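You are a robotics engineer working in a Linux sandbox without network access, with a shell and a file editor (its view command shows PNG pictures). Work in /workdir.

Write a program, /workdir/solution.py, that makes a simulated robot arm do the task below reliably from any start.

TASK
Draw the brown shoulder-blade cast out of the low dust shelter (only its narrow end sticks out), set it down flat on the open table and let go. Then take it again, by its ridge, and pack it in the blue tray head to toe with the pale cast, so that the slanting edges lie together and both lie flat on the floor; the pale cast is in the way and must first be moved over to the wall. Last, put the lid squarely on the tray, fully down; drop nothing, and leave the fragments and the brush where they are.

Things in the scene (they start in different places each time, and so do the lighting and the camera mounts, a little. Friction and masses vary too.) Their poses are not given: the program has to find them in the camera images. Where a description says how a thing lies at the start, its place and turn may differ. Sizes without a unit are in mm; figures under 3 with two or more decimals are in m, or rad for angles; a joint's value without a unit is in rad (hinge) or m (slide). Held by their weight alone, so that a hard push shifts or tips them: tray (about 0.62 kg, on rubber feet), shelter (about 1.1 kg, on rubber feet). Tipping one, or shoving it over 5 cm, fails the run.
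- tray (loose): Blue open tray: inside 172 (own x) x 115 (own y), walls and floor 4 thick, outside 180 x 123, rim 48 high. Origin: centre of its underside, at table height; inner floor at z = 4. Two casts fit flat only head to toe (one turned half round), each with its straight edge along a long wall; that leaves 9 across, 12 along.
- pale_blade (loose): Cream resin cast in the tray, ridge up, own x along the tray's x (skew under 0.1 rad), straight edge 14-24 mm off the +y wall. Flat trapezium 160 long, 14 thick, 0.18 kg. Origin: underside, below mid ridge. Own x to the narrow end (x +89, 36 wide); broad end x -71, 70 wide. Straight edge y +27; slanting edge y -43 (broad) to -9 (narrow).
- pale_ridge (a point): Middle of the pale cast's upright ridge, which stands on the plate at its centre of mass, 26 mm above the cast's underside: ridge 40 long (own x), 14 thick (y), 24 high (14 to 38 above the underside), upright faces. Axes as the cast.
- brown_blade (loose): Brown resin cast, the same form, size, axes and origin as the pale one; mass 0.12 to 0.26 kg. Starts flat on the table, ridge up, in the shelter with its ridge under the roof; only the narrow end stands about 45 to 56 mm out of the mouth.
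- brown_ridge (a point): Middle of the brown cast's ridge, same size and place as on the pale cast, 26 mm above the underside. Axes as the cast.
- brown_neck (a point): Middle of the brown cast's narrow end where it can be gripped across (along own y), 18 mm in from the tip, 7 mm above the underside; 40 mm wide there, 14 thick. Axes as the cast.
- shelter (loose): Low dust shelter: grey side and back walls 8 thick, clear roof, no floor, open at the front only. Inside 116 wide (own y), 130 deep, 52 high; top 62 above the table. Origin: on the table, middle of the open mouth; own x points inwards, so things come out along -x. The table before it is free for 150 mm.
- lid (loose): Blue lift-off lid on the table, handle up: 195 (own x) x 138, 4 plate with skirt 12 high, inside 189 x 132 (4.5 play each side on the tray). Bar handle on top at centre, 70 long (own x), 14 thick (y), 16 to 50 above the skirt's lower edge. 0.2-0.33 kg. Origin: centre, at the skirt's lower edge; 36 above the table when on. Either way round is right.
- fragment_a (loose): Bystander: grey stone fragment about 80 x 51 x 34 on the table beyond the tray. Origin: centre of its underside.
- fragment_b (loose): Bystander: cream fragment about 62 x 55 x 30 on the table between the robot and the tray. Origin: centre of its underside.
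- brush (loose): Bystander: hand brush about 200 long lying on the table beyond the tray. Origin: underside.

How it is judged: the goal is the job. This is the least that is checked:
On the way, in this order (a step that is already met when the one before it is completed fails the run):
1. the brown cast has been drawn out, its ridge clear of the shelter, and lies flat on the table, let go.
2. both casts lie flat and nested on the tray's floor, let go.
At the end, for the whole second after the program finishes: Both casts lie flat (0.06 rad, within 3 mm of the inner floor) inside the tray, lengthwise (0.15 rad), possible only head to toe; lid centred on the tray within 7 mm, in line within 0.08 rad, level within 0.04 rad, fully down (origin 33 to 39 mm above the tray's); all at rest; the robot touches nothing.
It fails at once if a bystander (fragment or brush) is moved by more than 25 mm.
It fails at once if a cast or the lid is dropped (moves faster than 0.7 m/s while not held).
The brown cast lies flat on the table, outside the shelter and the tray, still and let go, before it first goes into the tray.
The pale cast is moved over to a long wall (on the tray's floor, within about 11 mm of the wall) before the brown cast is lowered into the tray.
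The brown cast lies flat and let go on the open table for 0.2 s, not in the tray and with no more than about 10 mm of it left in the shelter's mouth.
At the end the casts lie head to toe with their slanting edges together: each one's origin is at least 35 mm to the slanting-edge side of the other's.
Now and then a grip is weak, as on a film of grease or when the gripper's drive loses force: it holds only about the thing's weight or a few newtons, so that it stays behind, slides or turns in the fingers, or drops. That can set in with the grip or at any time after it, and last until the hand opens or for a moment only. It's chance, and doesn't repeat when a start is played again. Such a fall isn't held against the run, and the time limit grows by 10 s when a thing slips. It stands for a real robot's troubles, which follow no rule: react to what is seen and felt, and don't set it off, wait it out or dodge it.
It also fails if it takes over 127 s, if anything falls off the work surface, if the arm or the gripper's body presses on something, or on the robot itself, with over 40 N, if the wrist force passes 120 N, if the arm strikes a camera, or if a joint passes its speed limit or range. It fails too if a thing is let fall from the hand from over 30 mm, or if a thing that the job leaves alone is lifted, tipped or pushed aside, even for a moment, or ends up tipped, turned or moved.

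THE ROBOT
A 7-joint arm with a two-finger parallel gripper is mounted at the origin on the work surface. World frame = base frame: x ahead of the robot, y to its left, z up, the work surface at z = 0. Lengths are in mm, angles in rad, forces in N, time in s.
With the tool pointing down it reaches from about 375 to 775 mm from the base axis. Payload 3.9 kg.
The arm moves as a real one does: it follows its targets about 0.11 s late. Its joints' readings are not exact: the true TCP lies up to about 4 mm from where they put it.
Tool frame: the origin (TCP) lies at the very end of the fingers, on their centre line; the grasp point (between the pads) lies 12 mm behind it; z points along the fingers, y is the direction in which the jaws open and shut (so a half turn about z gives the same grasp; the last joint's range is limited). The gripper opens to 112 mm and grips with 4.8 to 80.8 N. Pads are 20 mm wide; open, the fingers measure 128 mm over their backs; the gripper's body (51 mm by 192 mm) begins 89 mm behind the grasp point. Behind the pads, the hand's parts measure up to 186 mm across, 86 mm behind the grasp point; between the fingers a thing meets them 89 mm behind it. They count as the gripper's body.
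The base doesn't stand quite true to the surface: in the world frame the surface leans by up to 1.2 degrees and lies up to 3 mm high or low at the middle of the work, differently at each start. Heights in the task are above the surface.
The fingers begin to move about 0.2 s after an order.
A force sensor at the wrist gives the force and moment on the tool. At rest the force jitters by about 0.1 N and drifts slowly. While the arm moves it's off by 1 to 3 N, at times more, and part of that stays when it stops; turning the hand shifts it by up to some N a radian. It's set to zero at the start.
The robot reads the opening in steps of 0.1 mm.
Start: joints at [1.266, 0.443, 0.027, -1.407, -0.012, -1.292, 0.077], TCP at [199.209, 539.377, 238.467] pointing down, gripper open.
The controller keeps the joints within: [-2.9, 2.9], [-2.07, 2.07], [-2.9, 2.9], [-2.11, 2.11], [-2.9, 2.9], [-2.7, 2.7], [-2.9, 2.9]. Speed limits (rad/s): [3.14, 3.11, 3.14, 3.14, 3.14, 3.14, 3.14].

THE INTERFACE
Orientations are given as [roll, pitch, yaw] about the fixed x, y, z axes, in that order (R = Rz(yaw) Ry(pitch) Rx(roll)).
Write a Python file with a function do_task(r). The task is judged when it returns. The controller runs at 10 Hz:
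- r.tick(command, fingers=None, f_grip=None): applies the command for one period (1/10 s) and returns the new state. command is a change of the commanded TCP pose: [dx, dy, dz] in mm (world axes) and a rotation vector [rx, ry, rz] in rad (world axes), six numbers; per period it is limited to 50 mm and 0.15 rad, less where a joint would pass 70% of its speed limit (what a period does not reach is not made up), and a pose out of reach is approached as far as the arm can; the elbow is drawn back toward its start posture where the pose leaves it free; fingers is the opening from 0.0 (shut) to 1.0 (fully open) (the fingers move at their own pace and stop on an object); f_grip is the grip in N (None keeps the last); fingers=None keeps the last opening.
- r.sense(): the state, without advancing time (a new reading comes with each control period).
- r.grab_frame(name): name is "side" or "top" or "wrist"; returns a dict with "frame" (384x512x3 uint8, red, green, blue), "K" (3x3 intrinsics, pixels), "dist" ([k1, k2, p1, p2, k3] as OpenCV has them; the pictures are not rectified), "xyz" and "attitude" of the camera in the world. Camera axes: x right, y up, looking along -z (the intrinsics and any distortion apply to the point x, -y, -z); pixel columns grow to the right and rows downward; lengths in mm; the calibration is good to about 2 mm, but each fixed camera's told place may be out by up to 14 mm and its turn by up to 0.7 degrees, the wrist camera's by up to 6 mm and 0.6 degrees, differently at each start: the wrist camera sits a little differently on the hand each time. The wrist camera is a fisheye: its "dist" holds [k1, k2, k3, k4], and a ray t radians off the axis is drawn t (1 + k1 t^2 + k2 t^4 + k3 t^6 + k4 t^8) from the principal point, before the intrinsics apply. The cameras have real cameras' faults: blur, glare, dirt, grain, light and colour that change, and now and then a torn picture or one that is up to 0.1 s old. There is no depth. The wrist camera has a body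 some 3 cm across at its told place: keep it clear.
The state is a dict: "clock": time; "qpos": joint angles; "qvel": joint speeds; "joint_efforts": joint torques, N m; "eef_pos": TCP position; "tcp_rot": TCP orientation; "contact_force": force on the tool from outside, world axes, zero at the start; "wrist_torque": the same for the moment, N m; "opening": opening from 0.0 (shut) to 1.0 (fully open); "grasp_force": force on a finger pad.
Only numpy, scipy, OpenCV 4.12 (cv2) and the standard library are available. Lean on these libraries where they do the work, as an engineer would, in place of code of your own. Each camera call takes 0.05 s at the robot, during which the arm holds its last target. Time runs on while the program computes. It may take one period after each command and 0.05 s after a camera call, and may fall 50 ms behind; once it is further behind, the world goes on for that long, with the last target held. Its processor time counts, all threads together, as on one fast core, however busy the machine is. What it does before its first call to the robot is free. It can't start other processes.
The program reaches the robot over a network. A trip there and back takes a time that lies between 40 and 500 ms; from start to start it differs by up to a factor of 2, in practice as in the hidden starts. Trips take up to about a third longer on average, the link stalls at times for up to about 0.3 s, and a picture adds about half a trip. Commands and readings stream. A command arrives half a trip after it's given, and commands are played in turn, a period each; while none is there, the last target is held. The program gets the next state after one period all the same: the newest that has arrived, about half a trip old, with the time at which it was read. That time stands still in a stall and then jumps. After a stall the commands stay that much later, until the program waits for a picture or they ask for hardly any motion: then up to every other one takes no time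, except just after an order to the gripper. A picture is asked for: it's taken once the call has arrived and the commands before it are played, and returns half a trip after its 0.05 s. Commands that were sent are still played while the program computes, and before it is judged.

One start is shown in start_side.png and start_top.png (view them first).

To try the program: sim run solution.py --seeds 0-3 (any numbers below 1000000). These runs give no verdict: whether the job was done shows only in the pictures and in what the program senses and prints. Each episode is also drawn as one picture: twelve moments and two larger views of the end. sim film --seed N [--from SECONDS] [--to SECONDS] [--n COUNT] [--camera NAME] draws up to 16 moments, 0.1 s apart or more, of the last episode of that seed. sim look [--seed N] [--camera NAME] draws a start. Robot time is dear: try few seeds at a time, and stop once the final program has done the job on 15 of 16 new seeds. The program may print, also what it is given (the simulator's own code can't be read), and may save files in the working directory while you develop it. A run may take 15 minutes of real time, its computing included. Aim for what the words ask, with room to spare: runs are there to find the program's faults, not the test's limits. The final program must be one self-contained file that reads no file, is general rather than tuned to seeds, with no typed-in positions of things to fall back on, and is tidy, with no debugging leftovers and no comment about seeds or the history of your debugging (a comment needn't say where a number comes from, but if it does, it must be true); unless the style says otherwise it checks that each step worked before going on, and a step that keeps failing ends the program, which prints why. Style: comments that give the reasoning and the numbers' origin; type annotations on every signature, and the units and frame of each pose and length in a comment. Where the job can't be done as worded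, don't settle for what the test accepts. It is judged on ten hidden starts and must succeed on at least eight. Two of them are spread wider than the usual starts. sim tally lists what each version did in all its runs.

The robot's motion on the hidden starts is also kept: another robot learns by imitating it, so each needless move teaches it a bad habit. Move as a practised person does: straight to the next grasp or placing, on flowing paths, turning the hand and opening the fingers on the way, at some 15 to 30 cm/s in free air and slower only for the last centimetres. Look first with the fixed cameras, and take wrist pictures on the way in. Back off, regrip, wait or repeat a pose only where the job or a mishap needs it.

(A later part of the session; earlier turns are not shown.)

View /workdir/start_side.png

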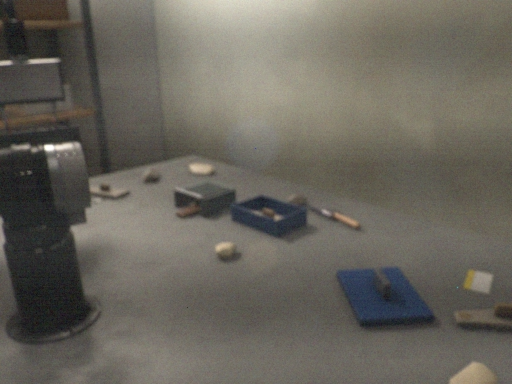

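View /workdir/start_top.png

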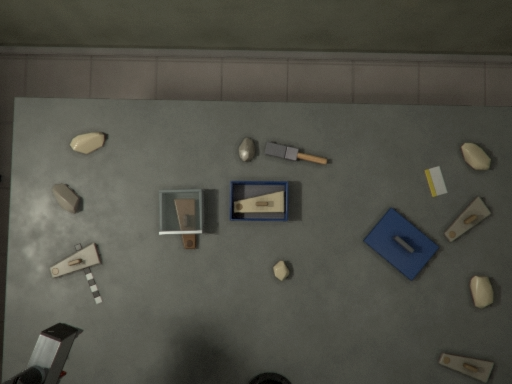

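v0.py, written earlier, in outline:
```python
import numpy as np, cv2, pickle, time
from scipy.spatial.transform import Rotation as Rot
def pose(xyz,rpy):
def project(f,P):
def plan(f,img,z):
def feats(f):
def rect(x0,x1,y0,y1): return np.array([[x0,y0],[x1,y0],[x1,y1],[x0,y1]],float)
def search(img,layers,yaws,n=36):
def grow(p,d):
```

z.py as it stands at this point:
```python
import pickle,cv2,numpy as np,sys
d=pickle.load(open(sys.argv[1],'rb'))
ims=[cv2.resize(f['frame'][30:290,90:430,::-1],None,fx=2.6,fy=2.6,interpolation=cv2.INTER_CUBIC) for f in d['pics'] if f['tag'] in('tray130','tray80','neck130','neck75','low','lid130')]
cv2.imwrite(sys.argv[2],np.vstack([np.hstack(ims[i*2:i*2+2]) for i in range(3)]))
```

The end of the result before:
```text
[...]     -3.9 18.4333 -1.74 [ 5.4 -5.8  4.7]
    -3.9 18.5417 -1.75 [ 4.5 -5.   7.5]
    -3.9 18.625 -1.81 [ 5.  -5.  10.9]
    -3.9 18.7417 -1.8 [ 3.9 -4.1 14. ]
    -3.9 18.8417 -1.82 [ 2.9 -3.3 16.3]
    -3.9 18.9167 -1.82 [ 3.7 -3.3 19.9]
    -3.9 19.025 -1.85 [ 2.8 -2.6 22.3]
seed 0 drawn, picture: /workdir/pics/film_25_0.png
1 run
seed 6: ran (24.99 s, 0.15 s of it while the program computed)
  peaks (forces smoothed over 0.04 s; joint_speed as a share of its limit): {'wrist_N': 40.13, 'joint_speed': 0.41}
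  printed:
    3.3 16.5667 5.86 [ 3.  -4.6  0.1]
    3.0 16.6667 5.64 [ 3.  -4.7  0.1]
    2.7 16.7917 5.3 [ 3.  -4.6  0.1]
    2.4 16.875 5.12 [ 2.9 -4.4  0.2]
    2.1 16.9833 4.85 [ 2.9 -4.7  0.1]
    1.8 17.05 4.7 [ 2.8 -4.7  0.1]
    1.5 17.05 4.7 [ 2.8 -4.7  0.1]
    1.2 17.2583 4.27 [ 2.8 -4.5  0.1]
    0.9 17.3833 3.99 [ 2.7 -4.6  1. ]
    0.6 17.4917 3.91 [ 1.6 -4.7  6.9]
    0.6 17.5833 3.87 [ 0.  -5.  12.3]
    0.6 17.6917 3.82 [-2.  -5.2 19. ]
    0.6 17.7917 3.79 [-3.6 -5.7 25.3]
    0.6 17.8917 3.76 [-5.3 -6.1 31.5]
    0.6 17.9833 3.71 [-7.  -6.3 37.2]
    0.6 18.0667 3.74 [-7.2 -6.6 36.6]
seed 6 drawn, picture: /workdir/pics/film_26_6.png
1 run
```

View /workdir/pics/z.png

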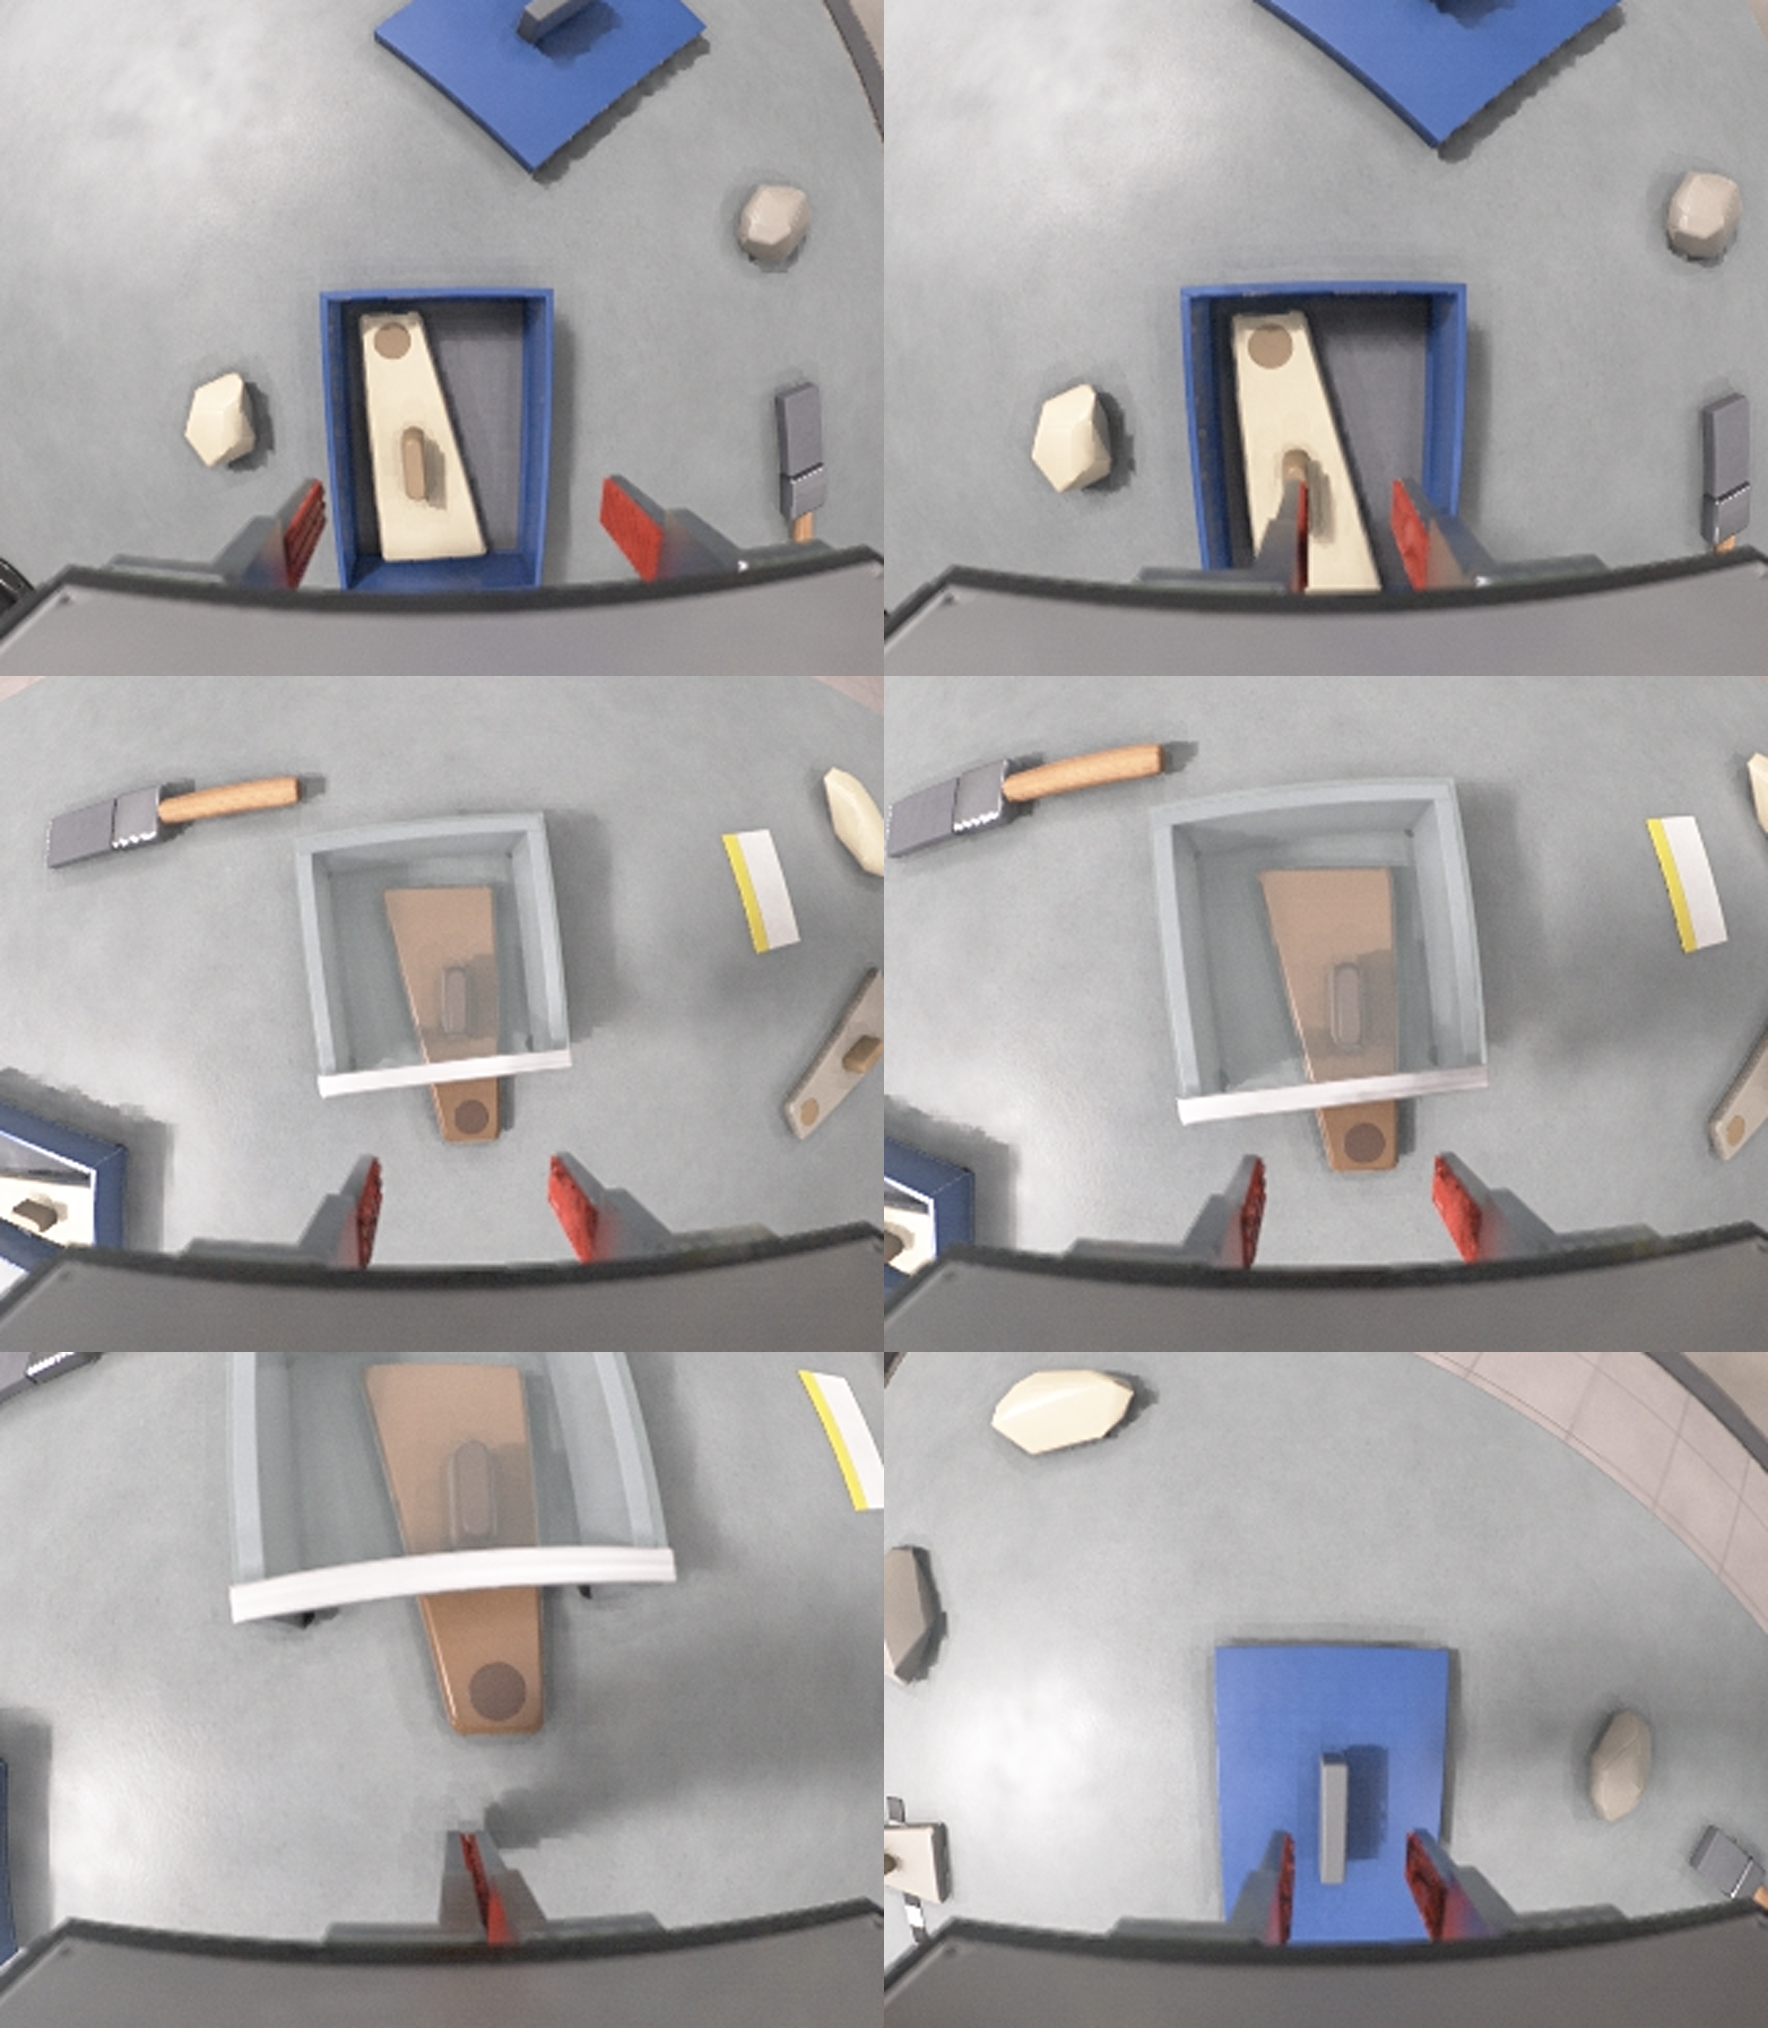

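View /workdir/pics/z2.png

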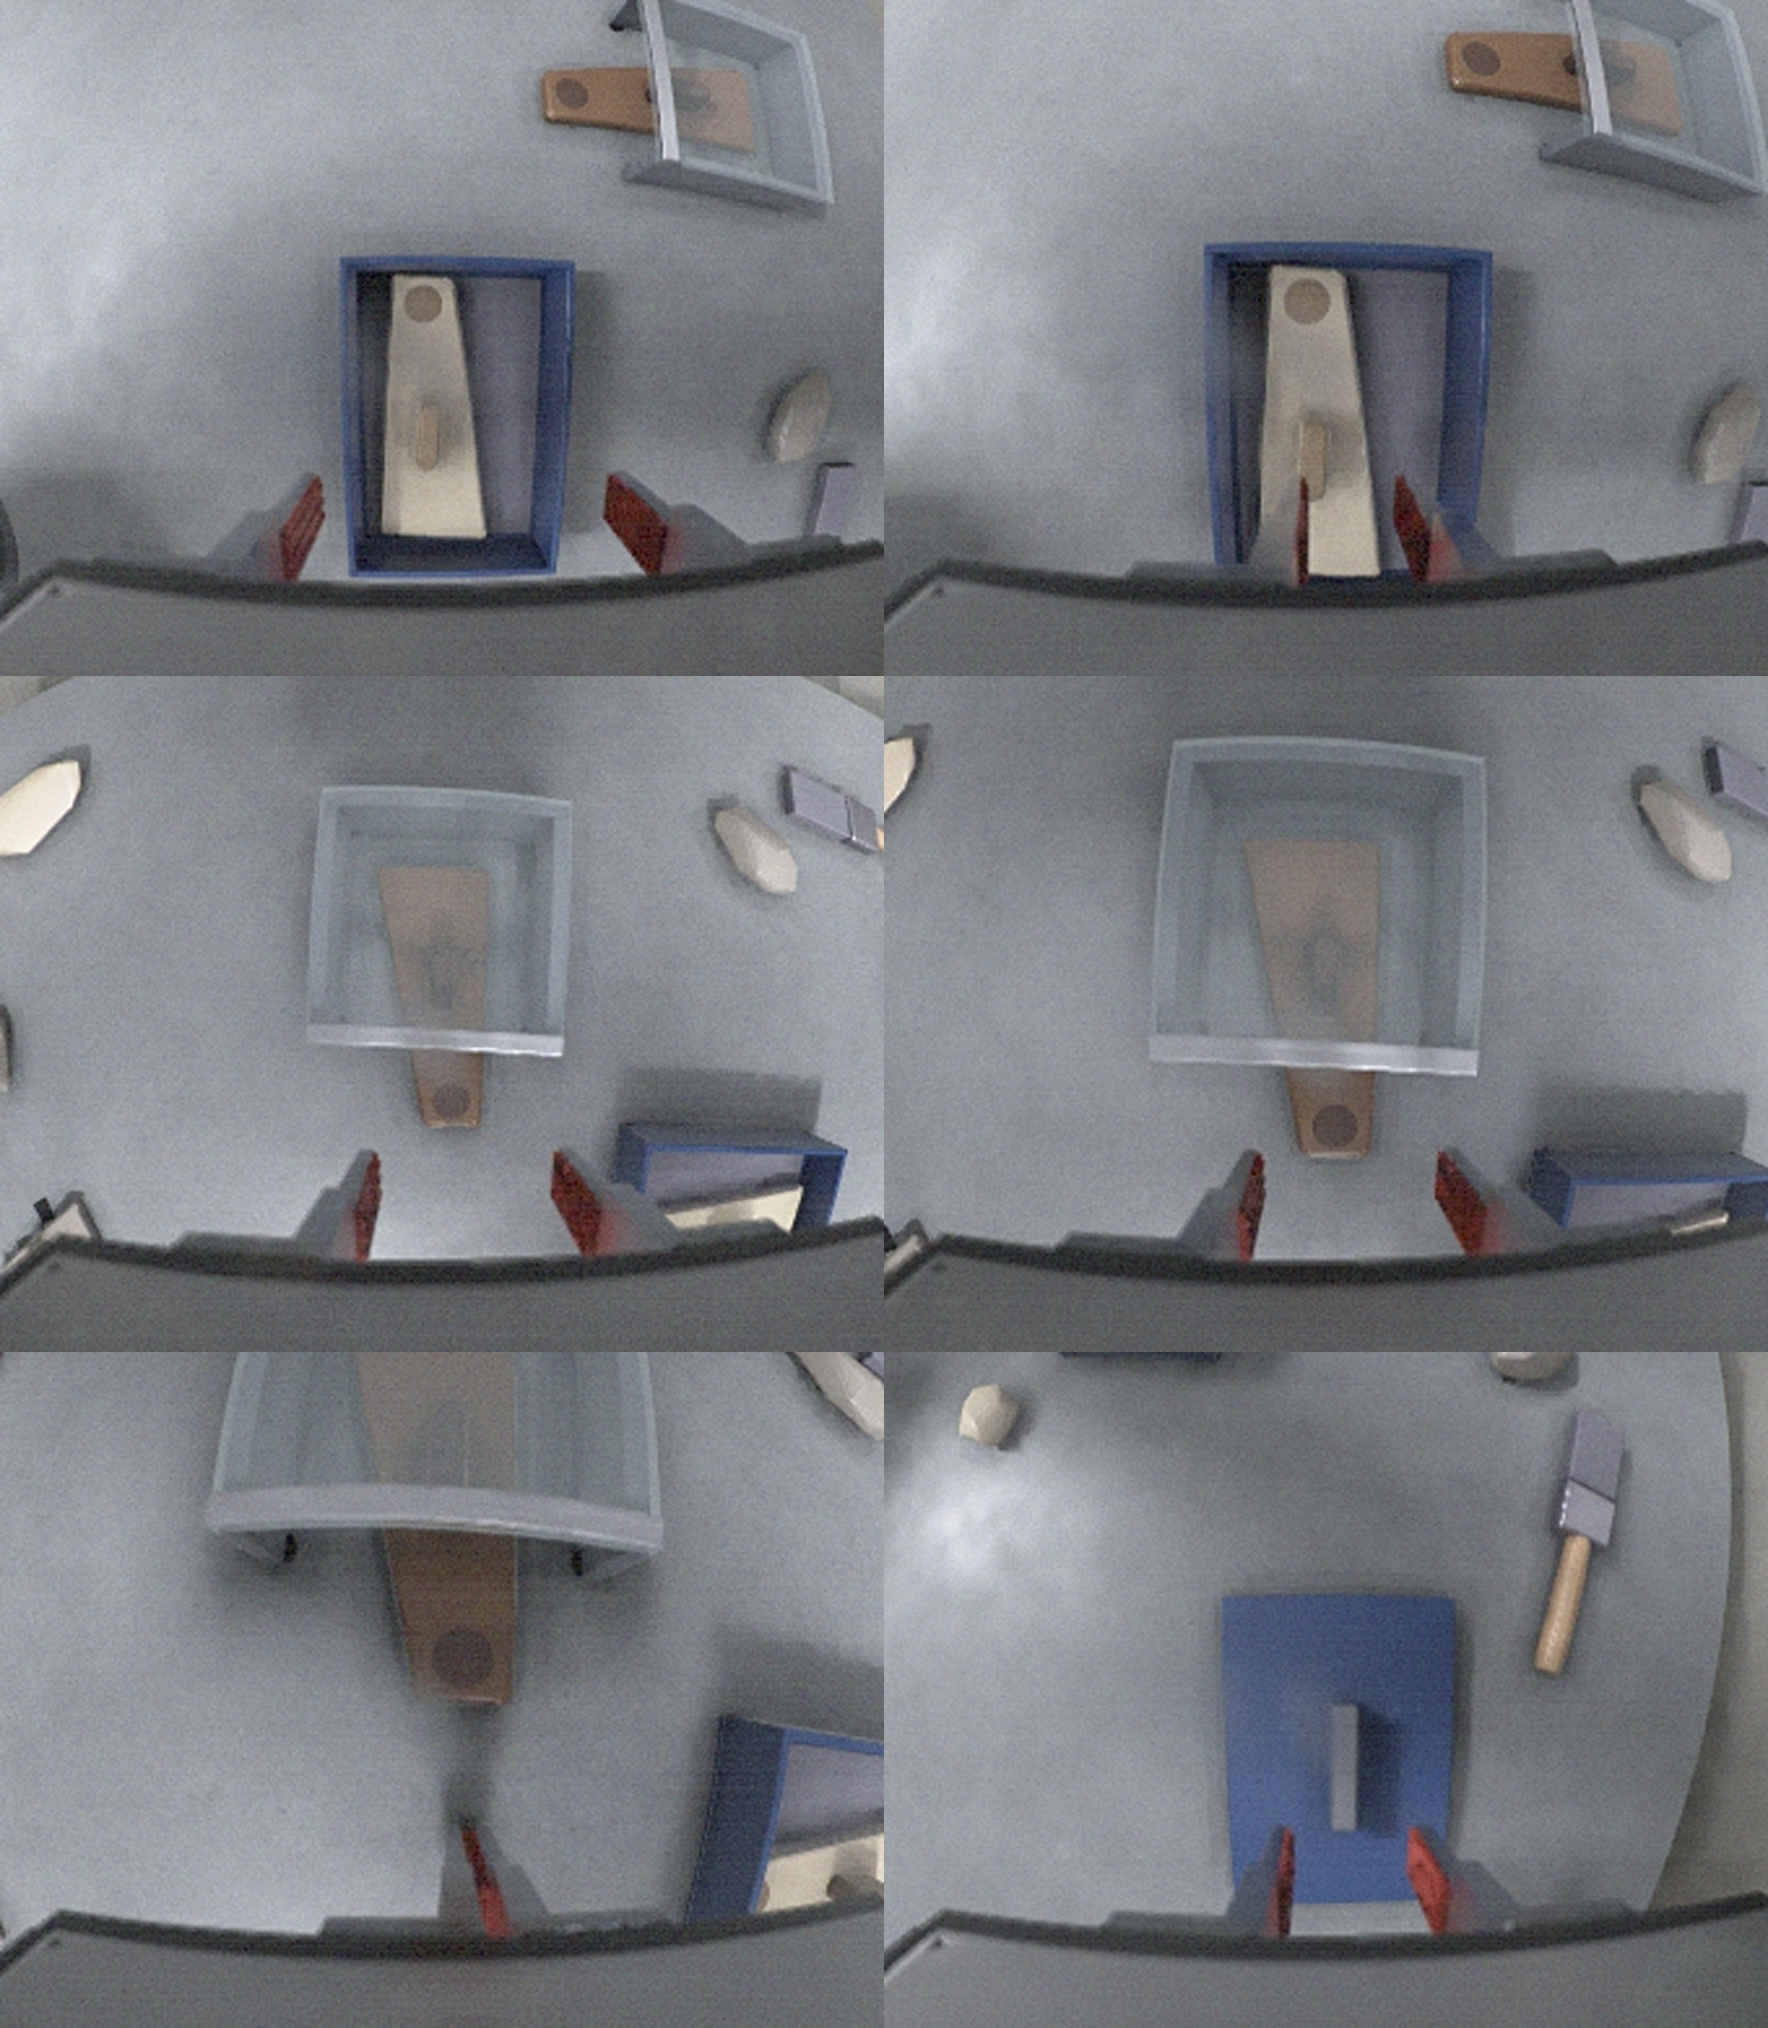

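```bash
cd /workdir; cat > z.py <<'E'
import pickle,cv2,numpy as np,sys
from v0 import *
np.set_printoptions(precision=3,suppress=True,linewidth=200)
for n in (0,6):
  d=pickle.load(open(f'data/w{n}.pkl','rb'))
  for f in d['pics']:
    if len(f['dist'])==4:
        T=pose(f['s']['eef_pos'],f['s']['tcp_rot']);C=np.linalg.inv(T)@pose(f['xyz'],f['attitude'])
        print(f['tag'],C[:3,3],Rot.from_matrix(C[:3,:3]).as_euler('xyz'),f['s']['eef_pos']-f['cmd'][:3],f['s']['tcp_rot'],f['cmd'][3].round(3),f['s']['opening'].__round__(3),f['s']['clock'])
  if n==0:
   for c,fi,s in d['log'][:75]: print(c,fi,s['clock'],s['eef_pos'],round(s['opening'],3),s['contact_force'].round(1))
d=pickle.load(open(f'data/w0.pkl','rb'))
ims=[cv2.resize(f['frame'][200:270,180:350,::-1],None,fx=8,fy=8,interpolation=cv2.INTER_CUBIC) for f in d['pics'] if f['tag'] in('start','neck130','low')]
ims+=[cv2.resize(f['frame'][150:220,150:320,::-1],None,fx=8,fy=8,interpolation=cv2.INTER_CUBIC) for f in d['pics'] if f['tag'] in('side',)]
cv2.imwrite('pics/z.png',np.vstack(ims))
E
python3 z.py
```

View /workdir/pics/z.png

View /workdir/pics/film_25_0.png

```text
start [  72.425  -11.942 -190.799] [2.904 0.    1.571] [0.114 0.329 0.267] [-3.141  0.001  1.217] 1.217 1.001 0.9667
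tray130 [  72.197  -12.145 -191.011] [ 2.905 -0.     1.573] [0.373 0.892 0.156] [-3.141 -0.     1.261] 1.26 1.001 5.2
tray80 [  72.511  -11.939 -190.43 ] [ 2.904 -0.     1.572] [-0.329  0.369 -0.585] [-3.139  0.001  1.26 ] 1.26 0.3 6.9167
neck130 [  71.36   -11.422 -191.905] [2.906 0.001 1.573] [ 1.07   0.54  -1.083] [-3.14   0.002 -0.021] -0.022 0.6 10.2
neck75 [  72.239  -12.028 -191.999] [2.905 0.001 1.571] [0.411 0.217 1.3  ] [ 3.142 -0.001 -0.022] -0.022 0.6 11.3333
low [  72.209  -11.878 -191.27 ] [2.904 0.    1.571] [0.803 0.06  1.704] [ 3.141 -0.002 -0.022] -0.022 0.004 13.1417
lid130 [  72.656  -13.576 -190.46 ] [ 2.904 -0.001  1.569] [0.46  0.409 1.083] [ 3.14  -0.001  0.481] 0.48 0.4 24.7167
[199.711 537.909 237.578   1.217] None 1.075 [199.105 539.429 238.108] 1.001 [-0.1 -0.  -0.1]
[201.74  534.546 236.821   1.217] None 1.1583 [199.132 539.396 238.123] 1.001 [-0.  -0.1 -0.1]
[205.022 529.104 235.596   1.218] None 1.2583 [199.152 539.433 238.129] 1.001 [ 0. -0. -0.]
[209.478 521.719 233.933   1.219] None 1.375 [199.141 539.43  238.133] 1.001 [ 0.1 -0.  -0. ]
[215.025 512.523 231.863   1.219] None 1.4917 [199.122 539.302 237.943] 1.001 [-0.2  0.5  0.2]
[221.583 501.651 229.416   1.22 ] None 1.5583 [199.4   538.177 237.126] 1.001 [-0.8  0.6  0. ]
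[229.071 489.238 226.622   1.222] None 1.6833 [203.058 532.253 235.661] 1.001 [-0.5  0.6 -0.2]
[237.409 475.416 223.51    1.223] None 1.7833 [207.982 524.478 234.428] 1.001 [-1.2  0.7 -0.3]
[246.515 460.321 220.113   1.224] None 1.8583 [212.32  517.657 233.306] 1.001 [ 0.4 -0.3 -0.2]
[256.308 444.086 216.458   1.226] None 1.9583 [218.684 507.292 231.27 ] 1.001 [ 0.4 -0.2 -0.1]
[266.708 426.845 212.577   1.227] None 2.075 [227.163 493.318 228.197] 1.001 [-0.3  0.2 -0.3]
[277.634 408.733 208.5     1.229] None 2.1583 [233.903 482.166 225.727] 1.001 [-0.8  0.5 -0.4]
[289.004 389.884 204.257   1.23 ] None 2.275 [244.172 465.104 221.886] 1.001 [0.3 0.7 0.4]
[300.739 370.431 199.878   1.232] None 2.375 [253.739 449.266 218.352] 1.001 [-1.  -0.  -0.1]
[312.757 350.509 195.394   1.234] None 2.4417 [260.451 438.104 215.871] 1.001 [-0.2  1.1 -0.8]
[324.977 330.251 190.834   1.236] None 2.5667 [273.735 416.084 210.997] 1.001 [-0.2 -0.   0.4]
[337.318 309.793 186.229   1.238] None 2.6833 [286.778 394.408 206.154] 1.001 [-0.4  0.4 -0.7]
[349.699 289.267 181.608   1.239] None 2.7667 [296.431 378.355 202.543] 1.001 [ 0.7  1.5 -1. ]
[362.041 268.809 177.003   1.241] None 2.8833 [310.301 355.293 197.418] 1.001 [-0.1 -0.7  0.2]
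[374.26  248.551 172.443   1.243] None 2.975 [321.235 336.998 193.347] 1.001 [ 0.2 -0.3  0. ]
[386.278 228.629 167.959   1.245] None 3.075 [332.724 318.003 189.059] 1.001 [-0.2  1.4  0.7]
[398.013 209.176 163.58    1.247] None 3.1833 [345.927 296.076 184.117] 1.001 [-0.4 -0.3 -0.5]
[409.383 190.327 159.337   1.248] None 3.2583 [355.185 280.661 180.963] 1.001 [0.4 0.3 0. ]
[420.309 172.215 155.26    1.25 ] None 3.3833 [370.759 255.493 177.097] 1.001 [-0.5 -0.1 -0.7]
[430.709 154.974 151.379   1.251] None 3.4917 [384.188 234.123 174.029] 1.001 [-0.1  0.8 -0.4]
[440.502 138.739 147.724   1.253] None 3.575 [394.094 217.791 170.584] 1.001 [ 0.  -0.4 -0.1]
[449.608 123.644 144.326   1.254] None 3.6833 [406.516 197.1   165.917] 1.001 [-0.1 -0.1  0.4]
[457.946 109.822 141.215   1.256] None 3.7583 [414.257 182.881 162.368] 1.001 [ 0.3 -0.   0.7]
[465.434  97.409 138.421   1.257] None 3.8833 [425.069 159.617 155.905] 1.001 [ 0.1 -0.2 -0.5]
[471.992  86.537 135.973   1.258] None 3.9833 [434.512 142.877 151.894] 1.001 [-1.   0.2  0.5]
[477.539  77.341 133.904   1.258] None 4.0833 [443.909 127.425 148.529] 1.001 [ 0.  -0.8  0.1]
[481.995  69.956 132.241   1.259] None 4.15 [449.755 117.416 146.424] 1.001 [-0.  -0.6 -0.4]
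[485.277  64.514 131.016   1.26 ] None 4.2833 [460.376  98.345 142.73 ] 1.001 [-0.2 -0.  -0. ]
[487.306  61.151 130.259   1.26 ] None 4.375 [466.733  86.451 140.605] 1.001 [-1.2  0.2 -0.1]
[488.    60.   130.     1.26] None 4.4667 [473.042  78.171 138.32 ] 1.001 [-0.2  0.5 -0.6]
[488.    60.   130.     1.26] None 4.5583 [478.503  72.198 135.644] 1.001 [ 0.2  0.8 -0.5]
[488.    60.   130.     1.26] None 4.6917 [483.886  65.377 132.467] 1.001 [-0.6 -0.6 -0. ]
[488.     60.    122.188   1.26 ] 0.3 5.3083 [488.406  60.748 130.183] 1.001 [-0.5  0.  -0.2]
[488.    60.   105.     1.26] 0.3 5.4 [488.395  60.665 130.178] 1.001 [-0.6  0.2 -0.2]
[488.     60.     87.812   1.26 ] 0.3 5.5083 [488.463  60.563 130.221] 1.001 [-0.6  0.1 -0. ]
[488.    60.    80.     1.26] 0.3 5.6 [490.163  60.658 130.107] 1.001 [-0.4  0.2  1.1]
[488.    60.    80.     1.26] None 5.7083 [491.894  60.847 123.092] 0.996 [ 0.2 -0.7  1.9]
[488.    60.    80.     1.26] None 5.8083 [491.312  60.063 107.043] 0.914 [ 0.  -0.2  0.5]
[488.    60.    80.     1.26] None 5.8917 [490.689  59.275  93.289] 0.825 [-0.4 -0.9 -0.4]
[488.    60.    80.     1.26] None 6.0 [489.304  59.504  82.829] 0.704 [ 0.   0.6 -0.7]
[488.    60.    80.     1.26] None 6.1083 [489.022  59.75   81.092] 0.583 [-0.3  0.3 -0.2]
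[488.    60.    80.     1.26] None 6.2083 [488.8    60.059  80.675] 0.472 [-0.5  0.1 -0.1]
[488.    60.    80.     1.26] None 6.3 [488.349  60.381  80.252] 0.371 [-0.6  0.  -0.1]
[488.    60.    80.     1.26] None 6.4083 [487.98   60.729  79.861] 0.307 [-0.3  0.2 -0.1]
[488.349  57.771  80.329   1.252] 0.6 7.5083 [488.168  60.331  80.62 ] 0.3 [-0.5  0.3 -0.2]
[489.351  51.375  81.274   1.227] 0.6 7.5833 [488.227  60.34   80.643] 0.3 [-0.4  0.2 -0.1]
[490.937  41.251  82.77    1.189] 0.6 7.7 [488.188  60.3    80.612] 0.3 [-0.5  0.2 -0.1]
[493.038  27.838  84.751   1.138] 0.6 7.8 [488.197  60.133  80.637] 0.3 [-0.3  0.7 -0.1]
[495.585  11.574  87.154   1.077] 0.6 7.9083 [488.467  58.353  80.72 ] 0.301 [-0.4  1.1  0.4]
[498.511  -7.101  89.913   1.006] 0.6 7.9917 [488.835  55.179  80.716] 0.361 [-1.   0.2 -0.1]
[501.745 -27.751  92.963   0.928] 0.6 8.1083 [489.74   44.394  82.015] 0.484 [-0.4  0.6  0.2]
[505.22  -49.935  96.24    0.844] 0.6 8.2083 [492.634  30.565  85.389] 0.579 [-0.9  1.1  0.4]
[508.867 -73.216  99.679   0.756] 0.6 8.2833 [495.213  18.488  88.469] 0.595 [ 1.4  0.3 -0.6]
[512.616 -97.155 103.216   0.665] 0.6 8.4 [499.272  -2.635  92.927] 0.6 [ 1.4 -0.4  1.3]
[ 516.4   -121.312  106.784    0.573] 0.6 8.5 [502.155 -23.076  95.208] 0.6 [ 1.8 -0.2 -0.1]
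[ 520.15  -145.251  110.321    0.483] 0.6 8.6 [505.32  -44.922  97.979] 0.6 [ 2.9 -1.5 -0.8]
[ 523.797 -168.532  113.76     0.395] 0.6 8.7083 [509.173 -69.942 101.652] 0.6 [ 3.2 -2.5  1.2]
[ 527.272 -190.716  117.037    0.311] 0.6 8.8 [512.534 -91.804 104.923] 0.6 [ 4.4 -1.3 -0.6]
[ 530.506 -211.366  120.087    0.232] 0.6 8.9083 [ 516.548 -117.97   108.834] 0.6 [ 4.1 -3.1  0.2]
[ 533.431 -230.042  122.846    0.162] 0.6 9.0 [ 519.853 -140.059  112.113] 0.6 [ 4.5 -3.9  1. ]
[ 535.979 -246.305  125.249    0.1  ] 0.6 9.1083 [ 523.677 -165.498  115.823] 0.6 [ 4.3 -3.9  0. ]
[ 538.08  -259.718  127.23     0.049] 0.6 9.1667 [ 525.701 -178.741  117.775] 0.6 [ 5.9 -4.2 -0.4]
[ 539.666 -269.842  128.726    0.011] 0.6 9.3 [ 529.955 -207.278  121.955] 0.6 [ 5.6 -5.2 -0.7]
[ 540.667 -276.238  129.671   -0.013] 0.6 9.4083 [ 533.014 -228.032  124.994] 0.6 [ 5.6 -5.6  1.5]
[ 541.017 -278.467  130.      -0.022] 0.6 9.45 [ 534.107 -235.343  126.069] 0.6 [ 6.3 -5.4  0.8]
[ 541.017 -278.467  130.      -0.022] None 9.5833 [ 536.45  -256.656  129.211] 0.6 [ 6.9 -6.3  0. ]
[ 541.017 -278.467  130.      -0.022] None 9.675 [ 537.15  -268.79   131.147] 0.6 [ 6.7 -7.9  1.1]
[ 541.017 -278.467  121.406   -0.022] 0.6 10.2917 [ 541.97  -278.104  128.93 ] 0.6 [ 6.5 -6.8  0.1]
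[ 541.017 -278.467  102.5     -0.022] 0.6 10.4083 [ 541.493 -277.999  129.255] 0.6 [ 6.2 -6.5  0.1]
[ 541.017 -278.467   83.594   -0.022] 0.6 10.5083 [ 541.2   -277.925  129.914] 0.6 [ 6.5 -6.6  0.1]
start [  72.416  -11.91  -190.798] [2.904 0.    1.571] [0.05  0.34  0.267] [-3.141  0.001  1.217] 1.217 1.001 0.95
tray130 [  72.329  -12.059 -190.978] [2.906 0.    1.574] [0.044 0.981 0.352] [-3.141 -0.001  1.501] 1.5 1.001 5.2583
tray80 [  72.347  -11.952 -190.459] [ 2.903 -0.     1.57 ] [-0.394  0.886 -0.463] [-3.139 -0.001  1.498] 1.5 0.3 7.0667
neck130 [  71.491  -12.083 -191.941] [ 2.905 -0.001  1.57 ] [0.317 1.54  1.415] [-3.14  -0.002 -0.02 ] -0.022 0.6 10.4667
neck75 [  72.497  -12.017 -192.551] [ 2.905 -0.001  1.571] [-0.517 -0.3   -2.332] [ 3.139  0.004 -0.022] -0.022 0.6 11.6917
low [  71.72   -12.963 -191.311] [ 2.904 -0.     1.569] [0.617 0.903 1.864] [-3.14  -0.002 -0.021] -0.022 0.004 13.6833
lid130 [  72.897  -11.598 -191.38 ] [2.903 0.001 1.569] [-0.659 -2.035  1.022] [3.142 0.001 1.758] 1.76 0.4 23.525
```

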